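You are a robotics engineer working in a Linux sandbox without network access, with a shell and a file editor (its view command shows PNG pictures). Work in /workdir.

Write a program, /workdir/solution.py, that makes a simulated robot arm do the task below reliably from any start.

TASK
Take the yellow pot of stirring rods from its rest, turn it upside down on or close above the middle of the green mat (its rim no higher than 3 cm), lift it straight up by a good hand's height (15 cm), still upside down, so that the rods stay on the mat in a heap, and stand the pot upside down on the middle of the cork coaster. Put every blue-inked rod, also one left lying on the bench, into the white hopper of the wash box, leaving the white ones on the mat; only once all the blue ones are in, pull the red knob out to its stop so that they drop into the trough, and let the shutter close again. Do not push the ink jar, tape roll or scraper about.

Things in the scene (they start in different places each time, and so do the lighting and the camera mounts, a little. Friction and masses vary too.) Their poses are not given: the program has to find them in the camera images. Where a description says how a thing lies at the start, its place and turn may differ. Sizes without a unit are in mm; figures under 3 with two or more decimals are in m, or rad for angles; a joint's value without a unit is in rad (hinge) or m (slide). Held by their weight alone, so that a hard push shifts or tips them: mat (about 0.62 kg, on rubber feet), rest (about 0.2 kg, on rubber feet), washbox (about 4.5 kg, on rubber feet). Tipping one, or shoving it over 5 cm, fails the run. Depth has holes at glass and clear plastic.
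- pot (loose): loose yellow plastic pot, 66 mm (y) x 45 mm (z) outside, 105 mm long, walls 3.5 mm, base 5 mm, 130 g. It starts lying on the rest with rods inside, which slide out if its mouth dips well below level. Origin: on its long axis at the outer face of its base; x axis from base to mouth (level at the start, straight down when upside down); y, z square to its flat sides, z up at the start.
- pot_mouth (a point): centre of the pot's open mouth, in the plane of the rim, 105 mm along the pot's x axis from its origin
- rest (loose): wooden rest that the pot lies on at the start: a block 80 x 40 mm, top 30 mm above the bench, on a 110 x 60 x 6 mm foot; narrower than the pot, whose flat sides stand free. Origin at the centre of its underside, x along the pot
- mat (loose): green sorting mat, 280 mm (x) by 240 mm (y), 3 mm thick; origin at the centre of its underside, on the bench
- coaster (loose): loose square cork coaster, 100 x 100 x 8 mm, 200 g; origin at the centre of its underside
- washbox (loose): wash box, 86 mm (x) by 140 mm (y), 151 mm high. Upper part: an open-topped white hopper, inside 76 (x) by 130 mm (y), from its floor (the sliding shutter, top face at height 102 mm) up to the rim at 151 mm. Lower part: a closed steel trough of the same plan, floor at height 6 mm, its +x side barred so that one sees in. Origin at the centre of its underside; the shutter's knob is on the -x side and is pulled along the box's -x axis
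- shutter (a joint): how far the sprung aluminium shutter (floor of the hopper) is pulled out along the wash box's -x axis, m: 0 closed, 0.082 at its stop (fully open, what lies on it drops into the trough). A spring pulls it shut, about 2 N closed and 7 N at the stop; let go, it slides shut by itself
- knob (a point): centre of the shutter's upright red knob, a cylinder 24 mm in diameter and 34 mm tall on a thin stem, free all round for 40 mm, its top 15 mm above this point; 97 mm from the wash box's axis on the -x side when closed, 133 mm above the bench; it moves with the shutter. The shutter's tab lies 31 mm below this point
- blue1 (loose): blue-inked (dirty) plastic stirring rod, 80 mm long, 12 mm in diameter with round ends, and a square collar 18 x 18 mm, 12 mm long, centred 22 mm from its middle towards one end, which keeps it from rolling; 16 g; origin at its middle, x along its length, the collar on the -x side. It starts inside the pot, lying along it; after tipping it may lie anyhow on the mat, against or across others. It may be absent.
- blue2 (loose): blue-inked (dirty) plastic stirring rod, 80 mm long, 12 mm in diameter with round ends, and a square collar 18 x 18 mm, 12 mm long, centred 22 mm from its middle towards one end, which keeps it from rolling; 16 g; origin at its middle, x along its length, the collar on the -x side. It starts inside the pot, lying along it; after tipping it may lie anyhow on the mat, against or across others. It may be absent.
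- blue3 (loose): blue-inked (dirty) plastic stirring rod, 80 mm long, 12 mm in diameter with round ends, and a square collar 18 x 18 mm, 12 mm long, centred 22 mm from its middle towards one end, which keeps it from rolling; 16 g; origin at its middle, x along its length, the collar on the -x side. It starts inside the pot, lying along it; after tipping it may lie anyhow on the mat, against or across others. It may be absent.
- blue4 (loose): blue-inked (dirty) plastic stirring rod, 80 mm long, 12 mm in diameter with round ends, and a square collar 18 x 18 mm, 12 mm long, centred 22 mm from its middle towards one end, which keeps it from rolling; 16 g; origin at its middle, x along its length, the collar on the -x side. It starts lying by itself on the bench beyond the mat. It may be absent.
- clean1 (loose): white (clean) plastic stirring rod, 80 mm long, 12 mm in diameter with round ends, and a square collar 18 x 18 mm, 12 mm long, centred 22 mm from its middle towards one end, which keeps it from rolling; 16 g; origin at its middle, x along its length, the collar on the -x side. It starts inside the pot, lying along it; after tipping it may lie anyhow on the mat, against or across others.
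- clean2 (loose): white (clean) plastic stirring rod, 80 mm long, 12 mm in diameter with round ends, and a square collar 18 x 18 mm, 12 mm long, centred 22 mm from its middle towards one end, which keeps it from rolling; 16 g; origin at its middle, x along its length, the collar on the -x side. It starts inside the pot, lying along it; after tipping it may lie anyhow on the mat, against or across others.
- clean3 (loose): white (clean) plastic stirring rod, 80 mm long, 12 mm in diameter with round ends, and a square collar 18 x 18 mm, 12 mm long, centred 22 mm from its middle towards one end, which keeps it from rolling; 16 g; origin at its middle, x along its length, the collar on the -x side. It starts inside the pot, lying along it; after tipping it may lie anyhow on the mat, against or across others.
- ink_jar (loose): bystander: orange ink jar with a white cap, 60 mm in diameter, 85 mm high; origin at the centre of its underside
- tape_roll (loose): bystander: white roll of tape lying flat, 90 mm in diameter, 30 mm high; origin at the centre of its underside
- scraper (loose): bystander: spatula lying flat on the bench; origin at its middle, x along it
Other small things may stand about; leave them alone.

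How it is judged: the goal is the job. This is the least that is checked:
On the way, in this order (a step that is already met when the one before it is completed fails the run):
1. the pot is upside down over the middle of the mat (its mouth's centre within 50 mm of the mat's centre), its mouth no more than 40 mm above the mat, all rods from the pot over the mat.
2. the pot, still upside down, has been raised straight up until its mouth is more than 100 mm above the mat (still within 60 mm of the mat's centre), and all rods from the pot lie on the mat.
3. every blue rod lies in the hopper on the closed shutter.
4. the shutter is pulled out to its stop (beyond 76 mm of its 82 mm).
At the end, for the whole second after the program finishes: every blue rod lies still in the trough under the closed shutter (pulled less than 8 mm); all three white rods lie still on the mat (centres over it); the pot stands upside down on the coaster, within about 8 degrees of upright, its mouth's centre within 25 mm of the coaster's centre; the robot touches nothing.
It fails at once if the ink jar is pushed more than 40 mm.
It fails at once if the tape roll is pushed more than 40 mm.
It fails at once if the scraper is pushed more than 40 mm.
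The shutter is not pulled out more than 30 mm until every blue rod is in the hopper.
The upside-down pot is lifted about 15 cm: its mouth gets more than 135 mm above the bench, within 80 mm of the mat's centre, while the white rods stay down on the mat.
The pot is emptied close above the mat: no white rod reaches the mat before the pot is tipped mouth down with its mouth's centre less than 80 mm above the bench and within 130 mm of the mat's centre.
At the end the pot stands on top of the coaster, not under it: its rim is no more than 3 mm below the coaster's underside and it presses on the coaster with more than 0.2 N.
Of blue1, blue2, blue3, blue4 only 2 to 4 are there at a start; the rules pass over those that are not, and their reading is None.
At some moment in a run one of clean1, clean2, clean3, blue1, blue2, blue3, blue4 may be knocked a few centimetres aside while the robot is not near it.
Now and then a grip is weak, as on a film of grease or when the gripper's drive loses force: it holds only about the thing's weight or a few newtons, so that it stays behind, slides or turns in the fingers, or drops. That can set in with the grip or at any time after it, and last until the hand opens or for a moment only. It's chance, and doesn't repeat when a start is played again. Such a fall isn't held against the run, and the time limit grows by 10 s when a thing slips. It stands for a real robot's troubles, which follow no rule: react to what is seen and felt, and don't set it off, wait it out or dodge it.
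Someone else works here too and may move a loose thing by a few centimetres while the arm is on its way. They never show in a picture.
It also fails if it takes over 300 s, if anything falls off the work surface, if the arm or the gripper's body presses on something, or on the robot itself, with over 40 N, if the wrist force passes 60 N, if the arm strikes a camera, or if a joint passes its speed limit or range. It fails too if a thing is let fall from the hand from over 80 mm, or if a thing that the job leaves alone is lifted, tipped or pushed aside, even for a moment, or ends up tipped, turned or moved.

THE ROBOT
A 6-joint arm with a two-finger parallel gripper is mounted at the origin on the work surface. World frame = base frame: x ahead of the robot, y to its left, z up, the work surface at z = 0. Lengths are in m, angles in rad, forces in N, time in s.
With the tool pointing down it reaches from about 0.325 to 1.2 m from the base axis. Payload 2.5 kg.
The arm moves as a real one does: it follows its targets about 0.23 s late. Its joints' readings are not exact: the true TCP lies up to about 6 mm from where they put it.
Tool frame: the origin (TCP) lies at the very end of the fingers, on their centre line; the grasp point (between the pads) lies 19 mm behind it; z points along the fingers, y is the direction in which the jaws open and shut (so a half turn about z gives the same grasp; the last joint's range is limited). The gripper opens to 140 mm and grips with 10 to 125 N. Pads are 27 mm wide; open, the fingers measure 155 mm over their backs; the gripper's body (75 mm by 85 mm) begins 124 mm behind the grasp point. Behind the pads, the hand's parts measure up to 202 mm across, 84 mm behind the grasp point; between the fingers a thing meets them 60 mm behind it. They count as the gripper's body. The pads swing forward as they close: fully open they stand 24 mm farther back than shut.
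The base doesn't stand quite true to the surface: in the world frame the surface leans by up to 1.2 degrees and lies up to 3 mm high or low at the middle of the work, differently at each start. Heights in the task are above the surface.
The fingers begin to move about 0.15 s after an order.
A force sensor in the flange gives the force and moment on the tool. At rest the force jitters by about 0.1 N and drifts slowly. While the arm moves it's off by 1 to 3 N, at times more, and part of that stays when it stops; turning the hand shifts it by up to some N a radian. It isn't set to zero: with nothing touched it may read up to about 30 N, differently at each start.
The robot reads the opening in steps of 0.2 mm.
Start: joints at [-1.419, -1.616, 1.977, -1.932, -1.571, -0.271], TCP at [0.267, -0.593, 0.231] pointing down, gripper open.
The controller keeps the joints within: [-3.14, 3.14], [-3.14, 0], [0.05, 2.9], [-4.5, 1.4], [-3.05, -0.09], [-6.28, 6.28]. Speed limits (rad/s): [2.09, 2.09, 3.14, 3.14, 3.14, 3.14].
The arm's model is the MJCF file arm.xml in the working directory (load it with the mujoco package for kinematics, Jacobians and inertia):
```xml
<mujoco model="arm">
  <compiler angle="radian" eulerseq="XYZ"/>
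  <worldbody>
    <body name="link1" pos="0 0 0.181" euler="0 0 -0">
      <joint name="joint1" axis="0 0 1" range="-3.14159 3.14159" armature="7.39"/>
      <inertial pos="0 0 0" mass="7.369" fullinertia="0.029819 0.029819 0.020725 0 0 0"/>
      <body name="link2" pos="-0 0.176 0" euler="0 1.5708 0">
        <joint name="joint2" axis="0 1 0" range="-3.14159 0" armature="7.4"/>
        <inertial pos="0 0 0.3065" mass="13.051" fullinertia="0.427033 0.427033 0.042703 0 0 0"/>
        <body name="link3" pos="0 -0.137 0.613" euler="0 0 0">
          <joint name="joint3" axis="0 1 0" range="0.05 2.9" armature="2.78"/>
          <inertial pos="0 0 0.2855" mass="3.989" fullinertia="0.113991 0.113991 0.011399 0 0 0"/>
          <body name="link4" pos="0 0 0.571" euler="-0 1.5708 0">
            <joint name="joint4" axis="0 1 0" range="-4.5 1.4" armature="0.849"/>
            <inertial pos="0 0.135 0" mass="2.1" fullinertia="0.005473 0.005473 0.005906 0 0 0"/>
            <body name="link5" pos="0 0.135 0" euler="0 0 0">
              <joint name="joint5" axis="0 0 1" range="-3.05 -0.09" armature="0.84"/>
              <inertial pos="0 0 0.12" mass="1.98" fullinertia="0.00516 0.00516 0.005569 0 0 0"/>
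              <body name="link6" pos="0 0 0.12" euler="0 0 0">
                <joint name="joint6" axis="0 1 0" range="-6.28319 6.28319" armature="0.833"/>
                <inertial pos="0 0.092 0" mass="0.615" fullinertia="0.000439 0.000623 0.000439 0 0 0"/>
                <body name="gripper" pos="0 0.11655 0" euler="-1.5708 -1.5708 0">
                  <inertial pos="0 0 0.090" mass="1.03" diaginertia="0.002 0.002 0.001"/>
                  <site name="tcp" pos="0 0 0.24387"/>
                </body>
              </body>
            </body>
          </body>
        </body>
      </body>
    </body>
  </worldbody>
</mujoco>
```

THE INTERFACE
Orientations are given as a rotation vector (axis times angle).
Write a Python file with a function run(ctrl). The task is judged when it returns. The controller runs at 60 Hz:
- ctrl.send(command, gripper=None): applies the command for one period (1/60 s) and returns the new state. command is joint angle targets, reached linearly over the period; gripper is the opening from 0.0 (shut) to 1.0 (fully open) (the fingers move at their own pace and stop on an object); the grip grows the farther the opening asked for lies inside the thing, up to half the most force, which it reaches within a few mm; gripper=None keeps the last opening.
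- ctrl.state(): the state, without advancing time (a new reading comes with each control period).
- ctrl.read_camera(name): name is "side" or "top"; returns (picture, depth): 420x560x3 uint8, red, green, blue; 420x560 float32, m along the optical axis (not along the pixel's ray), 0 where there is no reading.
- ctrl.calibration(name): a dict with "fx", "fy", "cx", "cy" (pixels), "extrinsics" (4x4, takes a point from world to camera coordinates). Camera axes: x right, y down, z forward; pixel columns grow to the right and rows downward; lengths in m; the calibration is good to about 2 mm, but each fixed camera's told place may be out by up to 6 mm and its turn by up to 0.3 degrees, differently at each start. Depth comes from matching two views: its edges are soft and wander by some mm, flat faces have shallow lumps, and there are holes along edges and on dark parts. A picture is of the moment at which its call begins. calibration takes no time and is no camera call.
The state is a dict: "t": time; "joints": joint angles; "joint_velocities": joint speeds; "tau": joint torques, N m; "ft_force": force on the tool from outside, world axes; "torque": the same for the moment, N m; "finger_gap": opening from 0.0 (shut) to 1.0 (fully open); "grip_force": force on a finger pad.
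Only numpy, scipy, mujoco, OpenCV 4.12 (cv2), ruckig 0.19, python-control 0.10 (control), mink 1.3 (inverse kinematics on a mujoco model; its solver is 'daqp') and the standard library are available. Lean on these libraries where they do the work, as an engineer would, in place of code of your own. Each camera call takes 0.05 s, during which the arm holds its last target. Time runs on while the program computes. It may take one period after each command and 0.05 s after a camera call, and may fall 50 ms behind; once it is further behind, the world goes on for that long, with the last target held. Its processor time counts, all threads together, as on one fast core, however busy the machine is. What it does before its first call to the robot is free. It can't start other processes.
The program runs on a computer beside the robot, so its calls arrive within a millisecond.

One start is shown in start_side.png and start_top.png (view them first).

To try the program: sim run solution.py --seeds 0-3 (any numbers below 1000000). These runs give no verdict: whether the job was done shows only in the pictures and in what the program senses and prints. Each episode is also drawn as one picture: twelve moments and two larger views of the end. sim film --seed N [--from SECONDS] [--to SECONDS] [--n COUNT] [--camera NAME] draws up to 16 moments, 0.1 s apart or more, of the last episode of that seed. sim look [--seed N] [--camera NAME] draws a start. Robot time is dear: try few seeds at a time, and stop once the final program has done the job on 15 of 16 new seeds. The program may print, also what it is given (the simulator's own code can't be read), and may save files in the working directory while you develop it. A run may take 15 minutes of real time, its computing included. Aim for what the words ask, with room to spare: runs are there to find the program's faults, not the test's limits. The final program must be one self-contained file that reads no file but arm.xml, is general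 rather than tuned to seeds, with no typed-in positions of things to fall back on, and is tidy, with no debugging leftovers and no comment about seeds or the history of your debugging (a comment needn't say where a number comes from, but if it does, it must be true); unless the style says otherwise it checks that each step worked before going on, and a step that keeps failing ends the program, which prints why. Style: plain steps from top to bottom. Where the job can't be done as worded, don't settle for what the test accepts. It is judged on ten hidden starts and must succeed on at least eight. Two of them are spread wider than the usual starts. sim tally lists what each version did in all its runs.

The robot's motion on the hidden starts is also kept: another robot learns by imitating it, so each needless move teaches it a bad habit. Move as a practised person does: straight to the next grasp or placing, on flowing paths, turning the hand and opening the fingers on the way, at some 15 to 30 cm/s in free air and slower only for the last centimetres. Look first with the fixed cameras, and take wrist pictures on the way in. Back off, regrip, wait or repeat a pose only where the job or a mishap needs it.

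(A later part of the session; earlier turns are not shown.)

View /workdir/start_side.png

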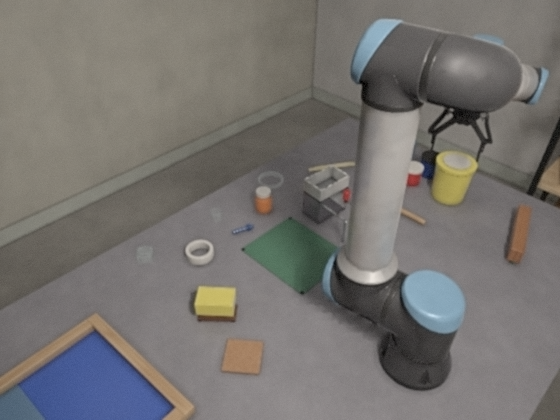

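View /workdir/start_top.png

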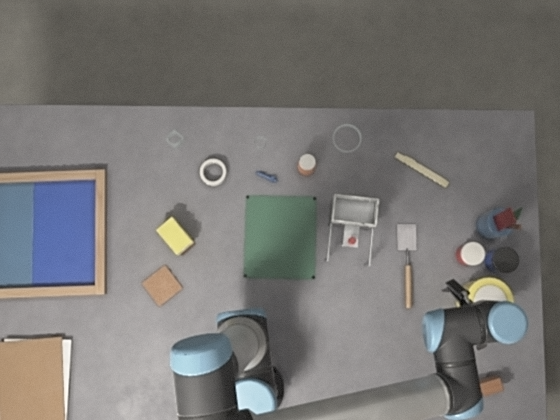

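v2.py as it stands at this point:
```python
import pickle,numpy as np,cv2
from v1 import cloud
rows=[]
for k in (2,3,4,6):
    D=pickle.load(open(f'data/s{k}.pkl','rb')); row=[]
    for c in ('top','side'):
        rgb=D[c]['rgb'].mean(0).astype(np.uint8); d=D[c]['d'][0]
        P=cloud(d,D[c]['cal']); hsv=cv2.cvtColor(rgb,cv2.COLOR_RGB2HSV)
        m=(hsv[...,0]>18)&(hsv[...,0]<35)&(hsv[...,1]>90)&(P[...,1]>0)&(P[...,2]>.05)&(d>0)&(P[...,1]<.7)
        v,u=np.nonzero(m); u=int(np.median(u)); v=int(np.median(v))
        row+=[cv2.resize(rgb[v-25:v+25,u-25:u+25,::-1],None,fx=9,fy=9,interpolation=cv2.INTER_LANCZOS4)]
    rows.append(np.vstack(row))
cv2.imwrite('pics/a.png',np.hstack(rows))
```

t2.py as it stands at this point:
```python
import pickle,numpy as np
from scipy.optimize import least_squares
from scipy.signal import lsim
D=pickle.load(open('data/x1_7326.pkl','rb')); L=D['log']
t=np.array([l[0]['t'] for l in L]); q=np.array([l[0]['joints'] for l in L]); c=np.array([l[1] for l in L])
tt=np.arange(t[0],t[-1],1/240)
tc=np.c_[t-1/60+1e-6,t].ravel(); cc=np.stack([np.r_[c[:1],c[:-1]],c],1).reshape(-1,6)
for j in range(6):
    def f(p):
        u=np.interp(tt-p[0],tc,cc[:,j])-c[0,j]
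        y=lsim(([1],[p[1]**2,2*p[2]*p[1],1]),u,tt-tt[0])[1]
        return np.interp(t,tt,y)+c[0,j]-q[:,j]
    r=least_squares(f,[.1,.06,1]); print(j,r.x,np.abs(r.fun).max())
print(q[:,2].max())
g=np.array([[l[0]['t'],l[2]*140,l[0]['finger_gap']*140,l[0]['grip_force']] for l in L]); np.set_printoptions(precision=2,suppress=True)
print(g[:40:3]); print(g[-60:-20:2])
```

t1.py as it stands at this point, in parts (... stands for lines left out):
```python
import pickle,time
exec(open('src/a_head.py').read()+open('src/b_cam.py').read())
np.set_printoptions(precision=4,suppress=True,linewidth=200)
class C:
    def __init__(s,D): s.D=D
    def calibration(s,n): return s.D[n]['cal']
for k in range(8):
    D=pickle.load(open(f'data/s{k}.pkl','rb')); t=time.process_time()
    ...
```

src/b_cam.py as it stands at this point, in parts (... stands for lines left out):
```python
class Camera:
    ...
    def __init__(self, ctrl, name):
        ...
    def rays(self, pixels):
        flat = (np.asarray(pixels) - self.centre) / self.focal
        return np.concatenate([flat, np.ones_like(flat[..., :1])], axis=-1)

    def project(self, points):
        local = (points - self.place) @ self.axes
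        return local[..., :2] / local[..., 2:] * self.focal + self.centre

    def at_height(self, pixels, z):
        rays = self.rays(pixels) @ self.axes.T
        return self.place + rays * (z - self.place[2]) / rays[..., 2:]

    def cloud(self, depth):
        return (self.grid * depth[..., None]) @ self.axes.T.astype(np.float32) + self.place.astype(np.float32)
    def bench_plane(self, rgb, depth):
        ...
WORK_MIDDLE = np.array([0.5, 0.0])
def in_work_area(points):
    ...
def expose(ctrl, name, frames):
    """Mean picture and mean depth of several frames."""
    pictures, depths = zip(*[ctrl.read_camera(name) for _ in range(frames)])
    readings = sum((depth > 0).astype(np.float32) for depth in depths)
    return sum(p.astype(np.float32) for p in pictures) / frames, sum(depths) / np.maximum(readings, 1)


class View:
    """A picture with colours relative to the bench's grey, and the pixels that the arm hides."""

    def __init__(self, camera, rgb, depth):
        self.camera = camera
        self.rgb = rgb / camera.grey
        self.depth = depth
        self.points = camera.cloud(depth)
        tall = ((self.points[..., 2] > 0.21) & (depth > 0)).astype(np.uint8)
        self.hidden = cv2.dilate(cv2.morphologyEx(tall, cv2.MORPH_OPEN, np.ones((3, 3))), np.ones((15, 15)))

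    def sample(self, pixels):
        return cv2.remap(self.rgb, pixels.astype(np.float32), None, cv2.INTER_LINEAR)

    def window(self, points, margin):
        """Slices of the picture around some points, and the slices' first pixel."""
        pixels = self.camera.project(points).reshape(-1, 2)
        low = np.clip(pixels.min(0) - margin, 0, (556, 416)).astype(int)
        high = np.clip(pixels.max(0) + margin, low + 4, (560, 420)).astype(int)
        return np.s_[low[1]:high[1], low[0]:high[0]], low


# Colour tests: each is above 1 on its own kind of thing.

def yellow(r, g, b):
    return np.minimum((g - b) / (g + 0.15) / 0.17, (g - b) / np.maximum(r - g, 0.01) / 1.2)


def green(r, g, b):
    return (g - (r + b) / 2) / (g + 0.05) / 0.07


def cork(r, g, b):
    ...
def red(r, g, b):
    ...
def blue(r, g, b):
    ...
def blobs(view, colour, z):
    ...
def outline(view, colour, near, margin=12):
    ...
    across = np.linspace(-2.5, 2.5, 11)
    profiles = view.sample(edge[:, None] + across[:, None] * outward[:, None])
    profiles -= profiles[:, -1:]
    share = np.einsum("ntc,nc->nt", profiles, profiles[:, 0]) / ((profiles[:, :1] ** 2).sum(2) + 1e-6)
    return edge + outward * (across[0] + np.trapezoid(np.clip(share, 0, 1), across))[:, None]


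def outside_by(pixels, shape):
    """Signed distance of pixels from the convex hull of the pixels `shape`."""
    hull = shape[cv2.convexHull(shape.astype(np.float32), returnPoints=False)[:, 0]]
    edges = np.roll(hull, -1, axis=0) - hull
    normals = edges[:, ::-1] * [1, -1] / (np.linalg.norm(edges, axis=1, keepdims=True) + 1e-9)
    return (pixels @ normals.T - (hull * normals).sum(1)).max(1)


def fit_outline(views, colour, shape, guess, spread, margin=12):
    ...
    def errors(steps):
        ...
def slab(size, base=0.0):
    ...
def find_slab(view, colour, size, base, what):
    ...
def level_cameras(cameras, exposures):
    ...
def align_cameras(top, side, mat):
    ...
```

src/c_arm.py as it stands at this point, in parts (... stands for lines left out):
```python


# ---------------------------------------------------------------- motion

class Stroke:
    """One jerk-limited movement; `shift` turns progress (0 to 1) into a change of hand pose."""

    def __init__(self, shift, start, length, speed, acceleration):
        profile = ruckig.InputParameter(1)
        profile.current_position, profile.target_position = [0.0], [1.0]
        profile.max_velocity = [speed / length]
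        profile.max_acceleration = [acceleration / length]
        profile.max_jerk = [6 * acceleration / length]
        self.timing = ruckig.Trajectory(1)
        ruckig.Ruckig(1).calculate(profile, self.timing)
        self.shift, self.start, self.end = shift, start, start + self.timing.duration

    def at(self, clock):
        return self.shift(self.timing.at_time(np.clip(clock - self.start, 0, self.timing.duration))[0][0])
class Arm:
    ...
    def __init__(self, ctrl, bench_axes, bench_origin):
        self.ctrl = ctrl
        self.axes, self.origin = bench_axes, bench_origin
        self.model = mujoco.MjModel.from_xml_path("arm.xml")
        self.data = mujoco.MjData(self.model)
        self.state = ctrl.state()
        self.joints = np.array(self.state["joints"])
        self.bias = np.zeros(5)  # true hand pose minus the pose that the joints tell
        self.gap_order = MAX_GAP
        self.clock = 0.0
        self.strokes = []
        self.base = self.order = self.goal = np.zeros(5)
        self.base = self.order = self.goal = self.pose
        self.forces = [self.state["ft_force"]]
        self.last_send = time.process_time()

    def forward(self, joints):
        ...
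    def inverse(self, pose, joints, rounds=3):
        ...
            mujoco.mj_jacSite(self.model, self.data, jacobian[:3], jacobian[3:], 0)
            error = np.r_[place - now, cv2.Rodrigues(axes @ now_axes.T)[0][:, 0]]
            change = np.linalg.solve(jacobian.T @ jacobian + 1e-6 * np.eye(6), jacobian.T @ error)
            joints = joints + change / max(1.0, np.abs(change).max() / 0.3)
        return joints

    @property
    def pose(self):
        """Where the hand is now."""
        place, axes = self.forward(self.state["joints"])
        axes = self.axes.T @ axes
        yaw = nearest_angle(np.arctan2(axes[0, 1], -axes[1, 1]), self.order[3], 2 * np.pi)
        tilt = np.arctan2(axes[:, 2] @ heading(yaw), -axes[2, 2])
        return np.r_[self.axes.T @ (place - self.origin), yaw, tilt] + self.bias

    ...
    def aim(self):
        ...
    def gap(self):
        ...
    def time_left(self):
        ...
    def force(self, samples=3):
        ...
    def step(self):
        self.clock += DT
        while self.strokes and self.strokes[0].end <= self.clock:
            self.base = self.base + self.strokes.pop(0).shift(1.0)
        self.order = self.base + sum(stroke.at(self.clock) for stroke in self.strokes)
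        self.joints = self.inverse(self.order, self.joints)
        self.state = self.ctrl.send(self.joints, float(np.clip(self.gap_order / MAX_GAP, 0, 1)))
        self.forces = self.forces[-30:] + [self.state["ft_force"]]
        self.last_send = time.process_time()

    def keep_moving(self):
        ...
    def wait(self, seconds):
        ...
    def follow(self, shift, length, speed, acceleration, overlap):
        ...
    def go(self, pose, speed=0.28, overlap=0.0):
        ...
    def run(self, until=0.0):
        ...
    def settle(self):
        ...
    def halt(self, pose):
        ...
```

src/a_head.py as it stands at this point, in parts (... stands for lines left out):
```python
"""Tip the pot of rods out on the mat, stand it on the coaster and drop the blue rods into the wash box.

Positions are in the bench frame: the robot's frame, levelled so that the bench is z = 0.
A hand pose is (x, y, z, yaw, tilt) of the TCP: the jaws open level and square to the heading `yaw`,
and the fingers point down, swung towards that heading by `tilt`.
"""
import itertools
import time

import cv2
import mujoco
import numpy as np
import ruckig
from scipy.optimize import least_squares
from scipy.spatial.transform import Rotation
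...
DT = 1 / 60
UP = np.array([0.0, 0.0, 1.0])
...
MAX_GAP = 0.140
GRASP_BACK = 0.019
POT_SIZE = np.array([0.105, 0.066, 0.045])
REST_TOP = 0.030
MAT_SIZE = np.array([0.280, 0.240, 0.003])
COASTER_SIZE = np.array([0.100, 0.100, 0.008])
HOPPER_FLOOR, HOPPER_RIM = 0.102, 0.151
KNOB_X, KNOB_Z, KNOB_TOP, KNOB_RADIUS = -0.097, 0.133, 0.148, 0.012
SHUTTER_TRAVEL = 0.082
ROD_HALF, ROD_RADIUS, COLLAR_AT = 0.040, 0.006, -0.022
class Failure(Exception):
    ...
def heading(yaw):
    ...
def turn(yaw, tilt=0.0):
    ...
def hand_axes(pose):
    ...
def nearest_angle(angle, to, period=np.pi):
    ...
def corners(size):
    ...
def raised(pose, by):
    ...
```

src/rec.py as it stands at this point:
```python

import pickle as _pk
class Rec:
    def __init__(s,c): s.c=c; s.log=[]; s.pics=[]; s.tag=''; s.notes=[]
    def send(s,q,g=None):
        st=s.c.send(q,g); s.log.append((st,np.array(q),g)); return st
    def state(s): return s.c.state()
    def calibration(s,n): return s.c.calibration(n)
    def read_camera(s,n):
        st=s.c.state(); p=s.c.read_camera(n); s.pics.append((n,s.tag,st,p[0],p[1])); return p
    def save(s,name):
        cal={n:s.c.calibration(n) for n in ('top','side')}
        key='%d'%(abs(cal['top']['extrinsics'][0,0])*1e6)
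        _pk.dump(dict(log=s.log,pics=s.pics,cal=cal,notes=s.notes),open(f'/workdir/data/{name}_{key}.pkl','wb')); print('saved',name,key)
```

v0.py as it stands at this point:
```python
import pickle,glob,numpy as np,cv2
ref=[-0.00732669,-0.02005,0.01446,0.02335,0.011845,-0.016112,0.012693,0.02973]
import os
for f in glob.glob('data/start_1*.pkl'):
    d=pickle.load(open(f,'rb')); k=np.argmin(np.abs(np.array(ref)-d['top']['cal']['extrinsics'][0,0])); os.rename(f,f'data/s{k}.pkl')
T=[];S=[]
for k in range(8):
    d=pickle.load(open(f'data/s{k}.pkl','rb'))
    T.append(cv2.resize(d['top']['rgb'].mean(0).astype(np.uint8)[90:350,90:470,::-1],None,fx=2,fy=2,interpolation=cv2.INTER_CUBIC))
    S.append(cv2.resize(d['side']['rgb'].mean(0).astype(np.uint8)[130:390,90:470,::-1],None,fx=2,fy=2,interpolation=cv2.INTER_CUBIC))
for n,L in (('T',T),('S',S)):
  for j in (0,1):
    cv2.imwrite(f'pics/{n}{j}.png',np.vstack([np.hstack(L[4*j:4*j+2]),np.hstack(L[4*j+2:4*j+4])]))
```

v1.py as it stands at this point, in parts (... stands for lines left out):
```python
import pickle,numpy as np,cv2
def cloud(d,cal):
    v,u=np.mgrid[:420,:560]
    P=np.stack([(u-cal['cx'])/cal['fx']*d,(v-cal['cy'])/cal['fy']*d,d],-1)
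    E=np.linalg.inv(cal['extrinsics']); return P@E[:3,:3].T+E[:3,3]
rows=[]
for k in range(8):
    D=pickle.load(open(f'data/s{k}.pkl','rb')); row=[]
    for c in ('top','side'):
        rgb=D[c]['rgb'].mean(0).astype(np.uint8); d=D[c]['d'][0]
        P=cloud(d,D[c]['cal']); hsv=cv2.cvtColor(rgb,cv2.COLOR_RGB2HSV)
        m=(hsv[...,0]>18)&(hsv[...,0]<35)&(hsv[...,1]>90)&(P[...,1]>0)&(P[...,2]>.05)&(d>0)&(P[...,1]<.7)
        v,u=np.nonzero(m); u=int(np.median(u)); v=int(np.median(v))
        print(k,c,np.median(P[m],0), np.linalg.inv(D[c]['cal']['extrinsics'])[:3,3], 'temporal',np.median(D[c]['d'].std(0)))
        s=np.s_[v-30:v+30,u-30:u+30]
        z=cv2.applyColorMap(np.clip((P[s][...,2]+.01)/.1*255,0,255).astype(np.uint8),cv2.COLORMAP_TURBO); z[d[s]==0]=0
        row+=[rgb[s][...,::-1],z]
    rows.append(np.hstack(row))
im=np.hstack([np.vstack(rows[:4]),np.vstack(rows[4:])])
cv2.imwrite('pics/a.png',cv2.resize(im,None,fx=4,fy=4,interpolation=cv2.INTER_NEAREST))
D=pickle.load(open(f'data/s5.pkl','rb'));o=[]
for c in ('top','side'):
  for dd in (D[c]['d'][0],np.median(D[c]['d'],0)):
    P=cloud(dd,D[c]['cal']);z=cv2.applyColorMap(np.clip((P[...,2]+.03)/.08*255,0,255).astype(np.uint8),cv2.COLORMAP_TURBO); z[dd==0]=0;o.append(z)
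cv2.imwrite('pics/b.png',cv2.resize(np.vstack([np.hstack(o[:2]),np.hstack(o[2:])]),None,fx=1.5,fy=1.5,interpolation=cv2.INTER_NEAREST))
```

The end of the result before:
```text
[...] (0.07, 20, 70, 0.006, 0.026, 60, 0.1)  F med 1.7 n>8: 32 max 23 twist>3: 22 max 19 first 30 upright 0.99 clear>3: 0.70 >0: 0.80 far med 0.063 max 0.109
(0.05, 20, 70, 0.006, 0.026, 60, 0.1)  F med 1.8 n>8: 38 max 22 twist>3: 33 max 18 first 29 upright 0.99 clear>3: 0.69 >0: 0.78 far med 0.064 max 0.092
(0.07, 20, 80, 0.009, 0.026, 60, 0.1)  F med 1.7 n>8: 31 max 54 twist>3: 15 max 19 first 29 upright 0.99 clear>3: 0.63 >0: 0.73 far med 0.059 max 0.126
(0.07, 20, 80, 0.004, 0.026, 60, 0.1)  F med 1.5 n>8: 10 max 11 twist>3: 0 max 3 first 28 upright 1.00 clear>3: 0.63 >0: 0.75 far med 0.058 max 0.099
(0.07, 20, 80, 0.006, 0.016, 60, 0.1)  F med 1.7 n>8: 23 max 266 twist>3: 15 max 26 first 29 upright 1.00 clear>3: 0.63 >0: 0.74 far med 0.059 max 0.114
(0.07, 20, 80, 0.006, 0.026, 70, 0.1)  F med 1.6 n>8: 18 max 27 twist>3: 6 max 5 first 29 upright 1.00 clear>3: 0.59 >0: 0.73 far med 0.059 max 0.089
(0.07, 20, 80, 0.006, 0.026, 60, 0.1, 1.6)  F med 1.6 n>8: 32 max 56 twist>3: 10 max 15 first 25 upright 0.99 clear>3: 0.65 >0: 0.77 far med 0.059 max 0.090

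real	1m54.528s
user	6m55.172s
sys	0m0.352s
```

```bash
cd /workdir; cat > lib.py <<'E'
import pickle,time,glob,zlib,sys
exec(''.join(open(f).read() for f in sorted(glob.glob('/workdir/src/[a-g]_*.py'))))
np.set_printoptions(precision=4,suppress=True,linewidth=200)
class Fake:
    def __init__(s,D): s.D=D; s.st=D['pics'][0][2]
    def calibration(s,n): return s.D['cal'][n]
    def state(s): return s.st
def load(f):
    b=open(f,'rb').read(); D=pickle.loads(b)
    D['pics']=[(n,tag,st,rgb,d.astype(np.float32)/(10000 if d.dtype==np.uint16 else 1)) for n,tag,st,rgb,d in D['pics']]
    return D
def mean(P): 
    n=sum((p[4]>0).astype(np.float32) for p in P); return np.mean([p[3] for p in P],0).astype(np.float32), sum(p[4] for p in P)/np.maximum(n,1)
def setup(D):
    c=Fake(D); cams=[Camera(c,n) for n in ('top','side')]
    ex=[mean([p for p in D['pics'][:4] if p[0]==n]) for n in ('top','side')]
    fr=level_cameras(cams,ex); top,side=[View(k,*e) for k,e in zip(cams,ex)]
    mat=align_cameras(top,side,find_slab(top,green,MAT_SIZE,0,'mat'))
    return cams,Arm(c,*fr),mat,[View(k,*e) for k,e in zip(cams,ex)]
def crop(view,p,half=35,z=6,over=()):
    c=view.camera.project(p); o=np.round(c).astype(int)-half
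    im=np.clip(view.rgb*125,0,255).astype(np.uint8)[...,::-1]
    im=cv2.warpAffine(im,np.array([[z,0,-(o[0]-.5)*z-.5],[0,z,-(o[1]-.5)*z-.5]]),(2*half*z,2*half*z),flags=cv2.INTER_CUBIC)
    for pts,col in over:
        q=((view.camera.project(pts)-o+.5)*z-.5)
        cv2.polylines(im,[np.round(cv2.convexHull(q.astype(np.float32))*16).astype(np.int32)],True,col,1,cv2.LINE_AA,4)
    return im
def grid(ims,n,f='pics/a.png'):
    ims=list(ims)+[np.zeros_like(ims[0])]*(-len(ims)%n); cv2.imwrite(f,np.vstack([np.hstack(ims[i:i+n]) for i in range(0,len(ims),n)]))
def pads(pose,gap,L=.065):
    back=.1-np.sqrt(.01-(gap/2*.93)**2)
    return [(corners(np.array([.027,.0075,L]))+[0,s*(gap/2+.00375),-L/2-back])@hand_axes(pose).T+pose[:3] for s in (-1,1)]
E
cat > t3.py <<'E'
from lib import *
D=load('data/x1_7326.pkl'); cams,arm,mat,_=setup(D); ims=[]
for c in cams:
  for tag in ('way','above','around','grip'):
    P=[p for p in D['pics'] if p[0]==c.name and p[1]==tag]; arm.state=P[0][2]; v=View(c,*mean(P))
    ims.append(crop(v,arm.pose[:3]-.03*hand_axes(arm.pose)[:,2],40,6,[(p,(0,0,255)) for p in pads(arm.pose,arm.gap)]))
grid(ims,4)
E
python t3.py
```

View /workdir/pics/a.png

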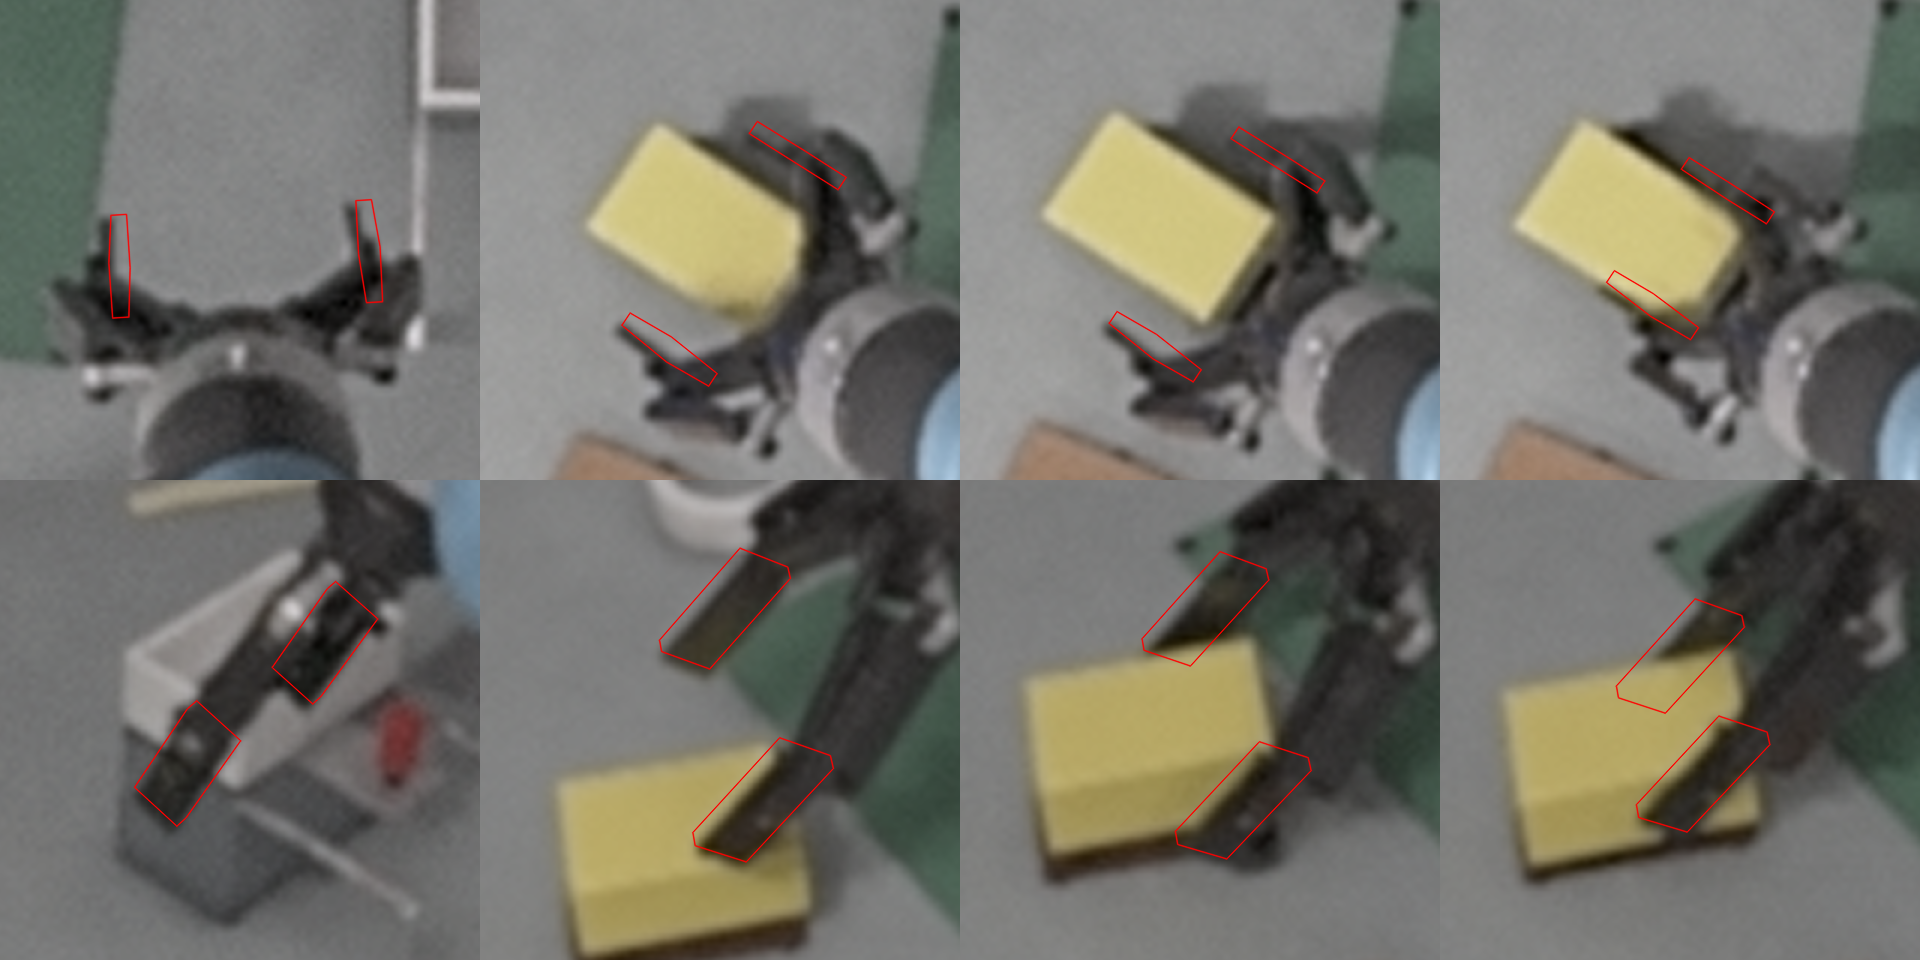

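```bash
cd /workdir; python - <<'E'
s=open('src/b_cam.py').read()
a=s.index('class View:'); b=s.index('    def sample(')
s=s[:a]+'''class View:
    """A picture, its colours relative to the bench's grey, with the hand's pose and the pixels that the robot hides."""

    def __init__(self, camera, rgb, depth, arm=None):
        self.camera, self.depth = camera, depth
        self.rgb = rgb / camera.grey
        self.behind_arm = np.zeros(depth.shape, np.uint8)
        self.hidden = self.behind_arm.copy()
        if arm:
            self.pose, self.gap = arm.pose, arm.gap
            self.cover(self.behind_arm, arm.link_shapes())
            self.hidden |= self.behind_arm
            self.cover(self.hidden, hand_shapes(self.pose, self.gap))
            self.hidden = cv2.dilate(self.hidden, np.ones((3, 3)))

    def cover(self, mask, shapes):
        for shape in shapes:
            pixels = np.clip(self.camera.project(shape), -2000, 2000)
            cv2.fillConvexPoly(mask, cv2.convexHull(np.round(pixels).astype(np.int32)), 1)

    def shows(self, pixels, mask=None):
        mask = self.hidden if mask is None else mask
        column, row = np.moveaxis(np.round(pixels).astype(int), -1, 0)
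        return mask[np.clip(row, 0, 419), np.clip(column, 0, 559)] == 0

'''+s[b:]
s=s.replace('''def outside_by(pixels, shape):
    """Signed distance of pixels from the convex hull of the pixels `shape`."""
''','''def hull_distances(pixels, shape):
    """Signed distances of pixels from each side of the convex hull of the pixels `shape`, and the sides' normals."""
''').replace('''    return (pixels @ normals.T - (hull * normals).sum(1)).max(1)
''','''    return pixels @ normals.T - (hull * normals).sum(1), normals


def outside_by(pixels, shape):
    return hull_distances(pixels, shape)[0].max(1)
''')
s+='''

def find_fingertips(view):
    """How far the dark fingertips are seen from where they are expected, in pixels, and the weight of that reading."""
    shapes = [view.camera.project(shape) for shape in hand_shapes(view.pose, view.gap)]
    edge, outward = [], []
    for k, pad in enumerate(shapes[:2]):
        tip, root = pad[1::2], pad[::2]
        lines = [(tip[i], tip[i] + 0.5 * (root[i] - tip[i])) for i in range(4)]
        lines += [(tip[i], tip[j]) for i, j in ((0, 1), (1, 3), (3, 2), (2, 0))]
        points = np.concatenate([np.linspace(a, b, 2 + int(np.linalg.norm(b - a)))[1:] for a, b in lines])
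        distances, normals = hull_distances(points, pad)
        keep = (distances.max(1) > -0.02) & view.shows(points, view.behind_arm)
        for other in shapes[:k] + shapes[k + 1:]:
            keep &= outside_by(points, other) > 1.0
        edge.append(points[keep])
        outward.append(normals[distances.argmax(1)[keep]])
    edge, outward = np.concatenate(edge), np.concatenate(outward)
    if len(edge) < 15:
        return np.zeros(2), np.zeros((2, 2))

    def contrast(shifts):
        light, dark = (view.sample(edge + shifts[:, None] + side * outward).mean(2) for side in (0.9, -0.9))
        return np.tanh((light - dark) / 0.5) * np.clip((0.8 - dark) / 0.25, 0, 1)

    shift = np.zeros(2)
    for step in (0.5, 0.1):
        shifts = shift + step * np.array(list(itertools.product(range(-9, 10), repeat=2)))
        scores = contrast(shifts)
        best = scores.sum(1).argmax()
        shift = shifts[best]
    if scores[best].mean() < 0.15:
        return np.zeros(2), np.zeros((2, 2))
    return shift, 0.5 * (outward.T * np.clip(scores[best], 0, 1)) @ outward


def find_washbox(views, guess, reach, swing):
    """Pose of the wash box: the thin bright rim of the hopper is searched for around a guess."""
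    box = np.array([[-1, -1, 0], [1, -1, 0], [1, 1, 0], [-1, 1, 0]]) * [0.0405, 0.0675, 0] + HOPPER_RIM * UP
    rim = np.concatenate([np.linspace(a, b, 12, endpoint=False) for a, b in zip(box, np.roll(box, -1, axis=0))])
    ridges = []
    for view in views:
        light = np.log(view.rgb.min(2) + 0.1)
        ridges.append(np.tanh((light - cv2.GaussianBlur(light, (0, 0), 2)) / 0.2) * (view.hidden == 0))
    pose = np.array(guess, float)
    for reach, swing, count in ((reach, swing, 2 * int(reach / 0.004) + 1), (0.004, 0.05, 9), (0.001, 0.015, 5)):
        shifts = np.array(list(itertools.product(np.linspace(-reach, reach, count), repeat=2)))
        best = (-np.inf, pose)
        for yaw in pose[2] + np.linspace(-swing, swing, max(5, 2 * int(swing / 0.06) + 1)):
            points = rim @ turn(yaw).T + [*pose[:2], 0]
            scores = 0
            for view, ridge in zip(views, ridges):
                pixels = view.camera.project(points) + shifts[:, None] @ view.camera.slope(points.mean(0))[:, :2].T
                scores += cv2.remap(ridge, pixels.astype(np.float32), None, cv2.INTER_LINEAR).mean(1)
            if scores.max() > best[0]:
                best = (scores.max(), np.r_[pose[:2] + shifts[scores.argmax()], yaw])
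        score, pose = best
    return pose, score


def find_knob(view):
    """Rough place of the red knob: the red patch of its size that stands high above the bench."""
    found = []
    for area, centre, sides, _ in blobs(view, red, KNOB_TOP):
        column, row = np.round(view.camera.project(np.r_[centre, KNOB_TOP])).astype(int)
        depth = view.depth[row - 3:row + 4, column - 3:column + 4]
        if depth.any() and sides[0] < 0.045:
            z = (view.camera.place + view.camera.axes @ view.camera.rays([column, row]) * np.median(depth[depth > 0]))[2]
            if 0.08 < z < 0.18:
                found.append((area, *centre))
    if not found:
        raise Failure("the knob is not to be seen")
    return np.array(max(found)[1:])
'''
s=s.replace('''    def at_height(''','''    def slope(self, point):
        """Pixels per metre that a point moves, as a 2 x 3 matrix."""
        return (self.project(point + 1e-3 * np.eye(3)) - self.project(point)).T / 1e-3

    def at_height(''')
open('src/b_cam.py','w').write(s)

s=open('src/a_head.py').read()
s+='''

def along_fingers(pose, by):
    return pose + [*(by * hand_axes(pose)[:, 2]), 0, 0]


def block(low, high):
    return corners(np.subtract(high, low)) + np.add(high, low) / 2


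def tip_setback(gap):
    """How far the fingertips stand behind the TCP; they swing on links 100 mm long."""
    return 0.1 - np.sqrt(0.01 - (0.465 * gap) ** 2)


def hand_boxes(gap):
    """The hand as boxes (low corner, high corner) in the tool frame: the pads first, then links, body and wrist."""
    half, tip = gap / 2, -tip_setback(gap)
    right = [((-0.0135, half, tip - 0.065), (0.0135, half + 0.0075, tip)),
             ((-0.0135, half, tip - 0.062), (0.0135, half + 0.018, tip - 0.040)),
             ((-0.019, 0.0, tip - 0.100), (0.019, half + 0.032, tip - 0.062)),
             ((-0.019, 0.0, -0.190), (0.019, max(half + 0.025, 0.066), tip - 0.100))]
    boxes = [box for low, high in right
             for box in ((low, high), ((low[0], -high[1], low[2]), (high[0], -low[1], high[2])))]
    return np.array(boxes + [((-0.038, -0.043, -0.245), (0.038, 0.043, -0.143)),
                             ((-0.047, -0.047, -0.410), (0.047, 0.047, -0.245))])


def hand_shapes(pose, gap):
    return [block(*box) @ hand_axes(pose).T + pose[:3] for box in hand_boxes(gap)]


def clearance(points, axes, origin, boxes):
    """Least distance from some points to boxes that are given in a frame."""
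    local = (points - origin) @ axes
    beyond = np.maximum(boxes[:, None, 0] - local, local - boxes[:, None, 1])
    return (np.linalg.norm(np.maximum(beyond, 0), axis=2) + np.minimum(beyond.max(2), 0)).min(initial=1.0)
'''
open('src/a_head.py','w').write(s)

s=open('src/c_arm.py').read()
s=s.replace('''        profile.max_velocity = [speed / length]
        profile.max_acceleration = [acceleration / length]
        profile.max_jerk = [6 * acceleration / length]
        self.timing = ruckig.Trajectory(1)
        ruckig.Ruckig(1).calculate(profile, self.timing)
''','''        profile.max_velocity = [speed / length]
        profile.max_acceleration = [acceleration / length]
        self.timing = ruckig.Trajectory(1)
        for abruptness in (7.13, 6.71, 6.37):  # ruckig refuses limits that just meet
            profile.max_jerk = [abruptness * acceleration / length]
            with contextlib.suppress(ruckig.RuckigError):
                ruckig.Ruckig(1).calculate(profile, self.timing)
                break
''')
s=s.replace('''    @property
    def pose(self):''','''    def link_shapes(self):
        """Points that enclose each link of the arm."""
        self.forward(self.state["joints"])
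        shapes = []
        for body, start, end, radius in LINKS:
            ends = np.array([start, end]) @ self.data.xmat[body].reshape(3, 3).T + self.data.xpos[body]
            shapes.append(((ends - self.origin) @ self.axes + radius * BALL[:, None]).reshape(-1, 3))
        return shapes

    @property
    def pose(self):''')
s=s.replace('''class Stroke:''','''# The links as capsules: body, two ends in its frame, radius.
LINKS = [(0, (0, 0, 0.03), (0, 0, 0.2), 0.10), (1, (0, 0, 0), (0, 0.21, 0), 0.10), (2, (0, 0, 0), (0, 0, 0.613), 0.07),
         (3, (0, 0.16, 0), (0, 0, 0), 0.08), (3, (0, 0, 0), (0, 0, 0.571), 0.055), (4, (0, -0.02, 0), (0, 0.135, 0), 0.062),
         (5, (0, 0, -0.02), (0, 0, 0.12), 0.062), (6, (0, -0.02, 0), (0, 0.07, 0), 0.06)]
BALL = np.array([v / np.linalg.norm(v) for v in itertools.product((-1, 0, 1), repeat=3) if any(v)])


class Stroke:''')
s=s.replace('''        self.clock += DT
''','''        self.clock += DT + min(self.ctrl.state()["t"] - self.stepped_at, 0.05)
''').replace('''        self.forces = self.forces[-30:]''','''        self.stepped_at = self.state["t"]
        self.forces = self.forces[-30:]''').replace('''        self.clock = 0.0
''','''        self.clock, self.stepped_at = 0.0, self.state["t"]
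''')
a=s.index('    def halt(')
s=s[:a]+'''    def feel_way(self, limit=4.0):
        """Carry on to the end of the strokes, unless the hand meets something: then ease off it and return True."""
        while self.time_left > 0 or np.linalg.norm((self.pose - self.aim)[:3]) > 0.0007:
            self.step()
            if np.linalg.norm(self.forces[-1] - np.median(self.forces[-15:], axis=0)) > limit or self.idle > 0.7:
                break
        else:
            return False
        if self.idle > 0.7 and np.linalg.norm((self.pose - self.aim)[:3]) < 0.002:
            return False
        here = self.pose - self.bias
        ahead = self.order - here
        back = -ahead / max(np.linalg.norm(ahead[:3]), 1e-3)
        self.strokes = []
        self.base = self.goal = here + 0.005 * back
        self.wait(0.07)
        self.base = self.goal = here + 0.0005 * back
        self.wait(0.2)
        return True

    def grip(self, opening):
        """Order an opening and wait until the fingers have stopped."""
        self.gap_order = opening
        self.wait(0.2)
        for _ in range(20):
            before = self.gap
            self.wait(0.05)
            if abs(self.gap - before) < 0.0003:
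                break
'''
s=s.replace('''        self.order = self.base + sum''','''        self.idle = 0.0 if self.strokes else self.idle + DT
        self.order = self.base + sum''').replace('''        self.strokes = []
        self.base = self.order = self.goal = np.zeros(5)''','''        self.strokes, self.idle = [], 0.0
        self.base = self.order = self.goal = np.zeros(5)''')
open('src/c_arm.py','w').write(s)
s=open('src/a_head.py').read().replace('import itertools','import contextlib\nimport itertools'); open('src/a_head.py','w').write(s)
s=open('src/rec.py').read().replace("p[0],p[1]))","p[0],(np.minimum(p[1],6)*10000).astype(np.uint16) if (n=='top' and s.keep) or len(s.pics)<4 else np.zeros((1,1),np.uint16)))").replace("s.tag='';","s.tag=''; s.keep=False;").replace("pics=s.pics,","pics=s.pics[:78],")
open('src/rec.py','w').write(s)
s=open('lib.py').read().replace("d.astype(np.float32)/","(d if d.size>1 else np.zeros((420,560),np.uint16)).astype(np.float32)/"); open('lib.py','w').write(s)
E
cat > t3.py <<'E'
from lib import *
D=load('data/x1_7326.pkl'); cams,arm,mat,_=setup(D); ims=[];big=[]
for c in cams:
  for tag in ('way','above','around'):
    P=[p for p in D['pics'] if p[0]==c.name and p[1]==tag]; arm.state=P[0][2]; v=View(c,*mean(P),arm)
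    t=time.process_time(); sh,W=find_fingertips(v); print(c.name,tag,sh,W.ravel(),np.linalg.pinv(c.slope(v.pose[:3]))@sh,time.process_time()-t)
    if tag!='around':
        im=np.clip(v.rgb*125,0,255).astype(np.uint8)[...,::-1].copy(); cv2.drawContours(im,cv2.findContours(v.hidden,cv2.RETR_LIST,1)[0],-1,(0,0,255)); big.append(cv2.resize(im,None,fx=1.5,fy=1.5))
grid(big,2)
ims=[]
for k in range(8):
    S=pickle.load(open(f'data/s{k}.pkl','rb')); D=dict(cal={n:S[n]['cal'] for n in ('top','side')},pics=[(n,'',S['s'],S[n]['rgb'][i],S[n]['d'][i]) for n in ('top','side') for i in (0,1)])
    cams,arm,mat,V=setup(D); V=[View(v.camera,v.rgb*v.camera.grey,v.depth,arm) for v in V]
    kn=find_knob(V[0]); t=time.process_time()
    c=[find_washbox(V[:1],np.r_[kn-KNOB_X*heading(y)[:2],y],.012,.2) for y in np.arange(-1.2,1.3,.4)]
    w,sc=max(c,key=lambda x:x[1]); t=time.process_time()-t
    w2,s2=find_washbox(V[1:],w,.05,.15)
    print(k,w,round(sc,2),'side',w2-w,round(s2,2),'knob',kn-(w[:2]+KNOB_X*heading(w[2])[:2]),t)
    T=lambda b:block(*b)@turn(w[2]).T+[*w[:2],0]
    for v in V: ims.append(crop(v,np.r_[w[:2]-.06*heading(w[2])[:2],.12],45,4,[(T(b),(0,0,255)) for b in [((-.043,-.07,.151),(.043,.07,.151)),((-.185,.068,.094),(-.04,.076,.102)),((-.185,-.076,.094),(-.04,-.068,.102))]]))
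grid(ims,4,'pics/b.png')
E
python t3.py
```

View /workdir/pics/a.png

View /workdir/pics/b.png

```text
top way [-1.9  1.1] [ 3.9314 -0.1779 -0.1779  1.3548] [-0.0031  0.0055 -0.0002] 0.0023332489999999817
top above [-0.7  1.9] [ 2.2989 -1.9594 -1.9594  3.7935] [-0.006   0.0021 -0.0002] 0.0025399689999999753
top around [-5.4  4.2] [ 1.5021 -2.3286 -2.3286  3.7347] [-0.0139  0.0167  0.0022] 0.002469889000000114
side way [-0.9  1.1] [3.7038 0.7885 0.7885 2.8566] [ 0.0006  0.0031 -0.0026] 0.002274389000000099
side above [1.  1.5] [8.2846 3.3739 3.3739 9.8679] [-0.0039  0.0001 -0.0029] 0.0035312589999998423
side around [ 4.9 -2.4] [6.4408 3.8831 3.8831 6.4185] [-0.0053 -0.0137  0.0026] 0.003418538999999887
0 [ 0.5116 -0.2482 -0.0325] 0.83 side [-0.0005  0.0037 -0.0075] 0.36 knob [ 0.0004 -0.0007] 0.061783987000000096
1 [ 0.5488 -0.3272 -0.0767] 0.78 side [ 0.0005 -0.001  -0.0175] 0.44 knob [0.0007 0.0001] 0.06197053600000002
2 [ 0.5069 -0.3423 -0.0742] 0.86 side [ 0.     -0.001   0.0075] 0.27 knob [-0.0008 -0.0007] 0.06178825600000004
3 [ 0.6054 -0.3627 -0.1675] 0.85 side [0.0005 0.0015 0.025 ] 0.47 knob [-0.0019 -0.0017] 0.06166220699999991
4 [ 0.6185 -0.2308 -0.0667] 0.55 side [ 0.0027 -0.0022  0.0075] 0.41 knob [ 0.0013 -0.0005] 0.06263493600000003
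5 [ 0.523  -0.2991 -0.3258] 0.88 side [ 0.0027 -0.002  -0.0075] 0.29 knob [-0.0004 -0.0028] 0.06216261600000017
6 [ 0.5801 -0.3302 -0.3583] 0.66 side [ 0.     -0.0015  0.01  ] 0.45 knob [ 0.0005 -0.0017] 0.061979267000000116
7 [ 0.5211 -0.171  -0.2075] 0.39 side [-0.0027 -0.0235  0.0075] 0.52 knob [-0.0056 -0.023 ] 0.062326616
```

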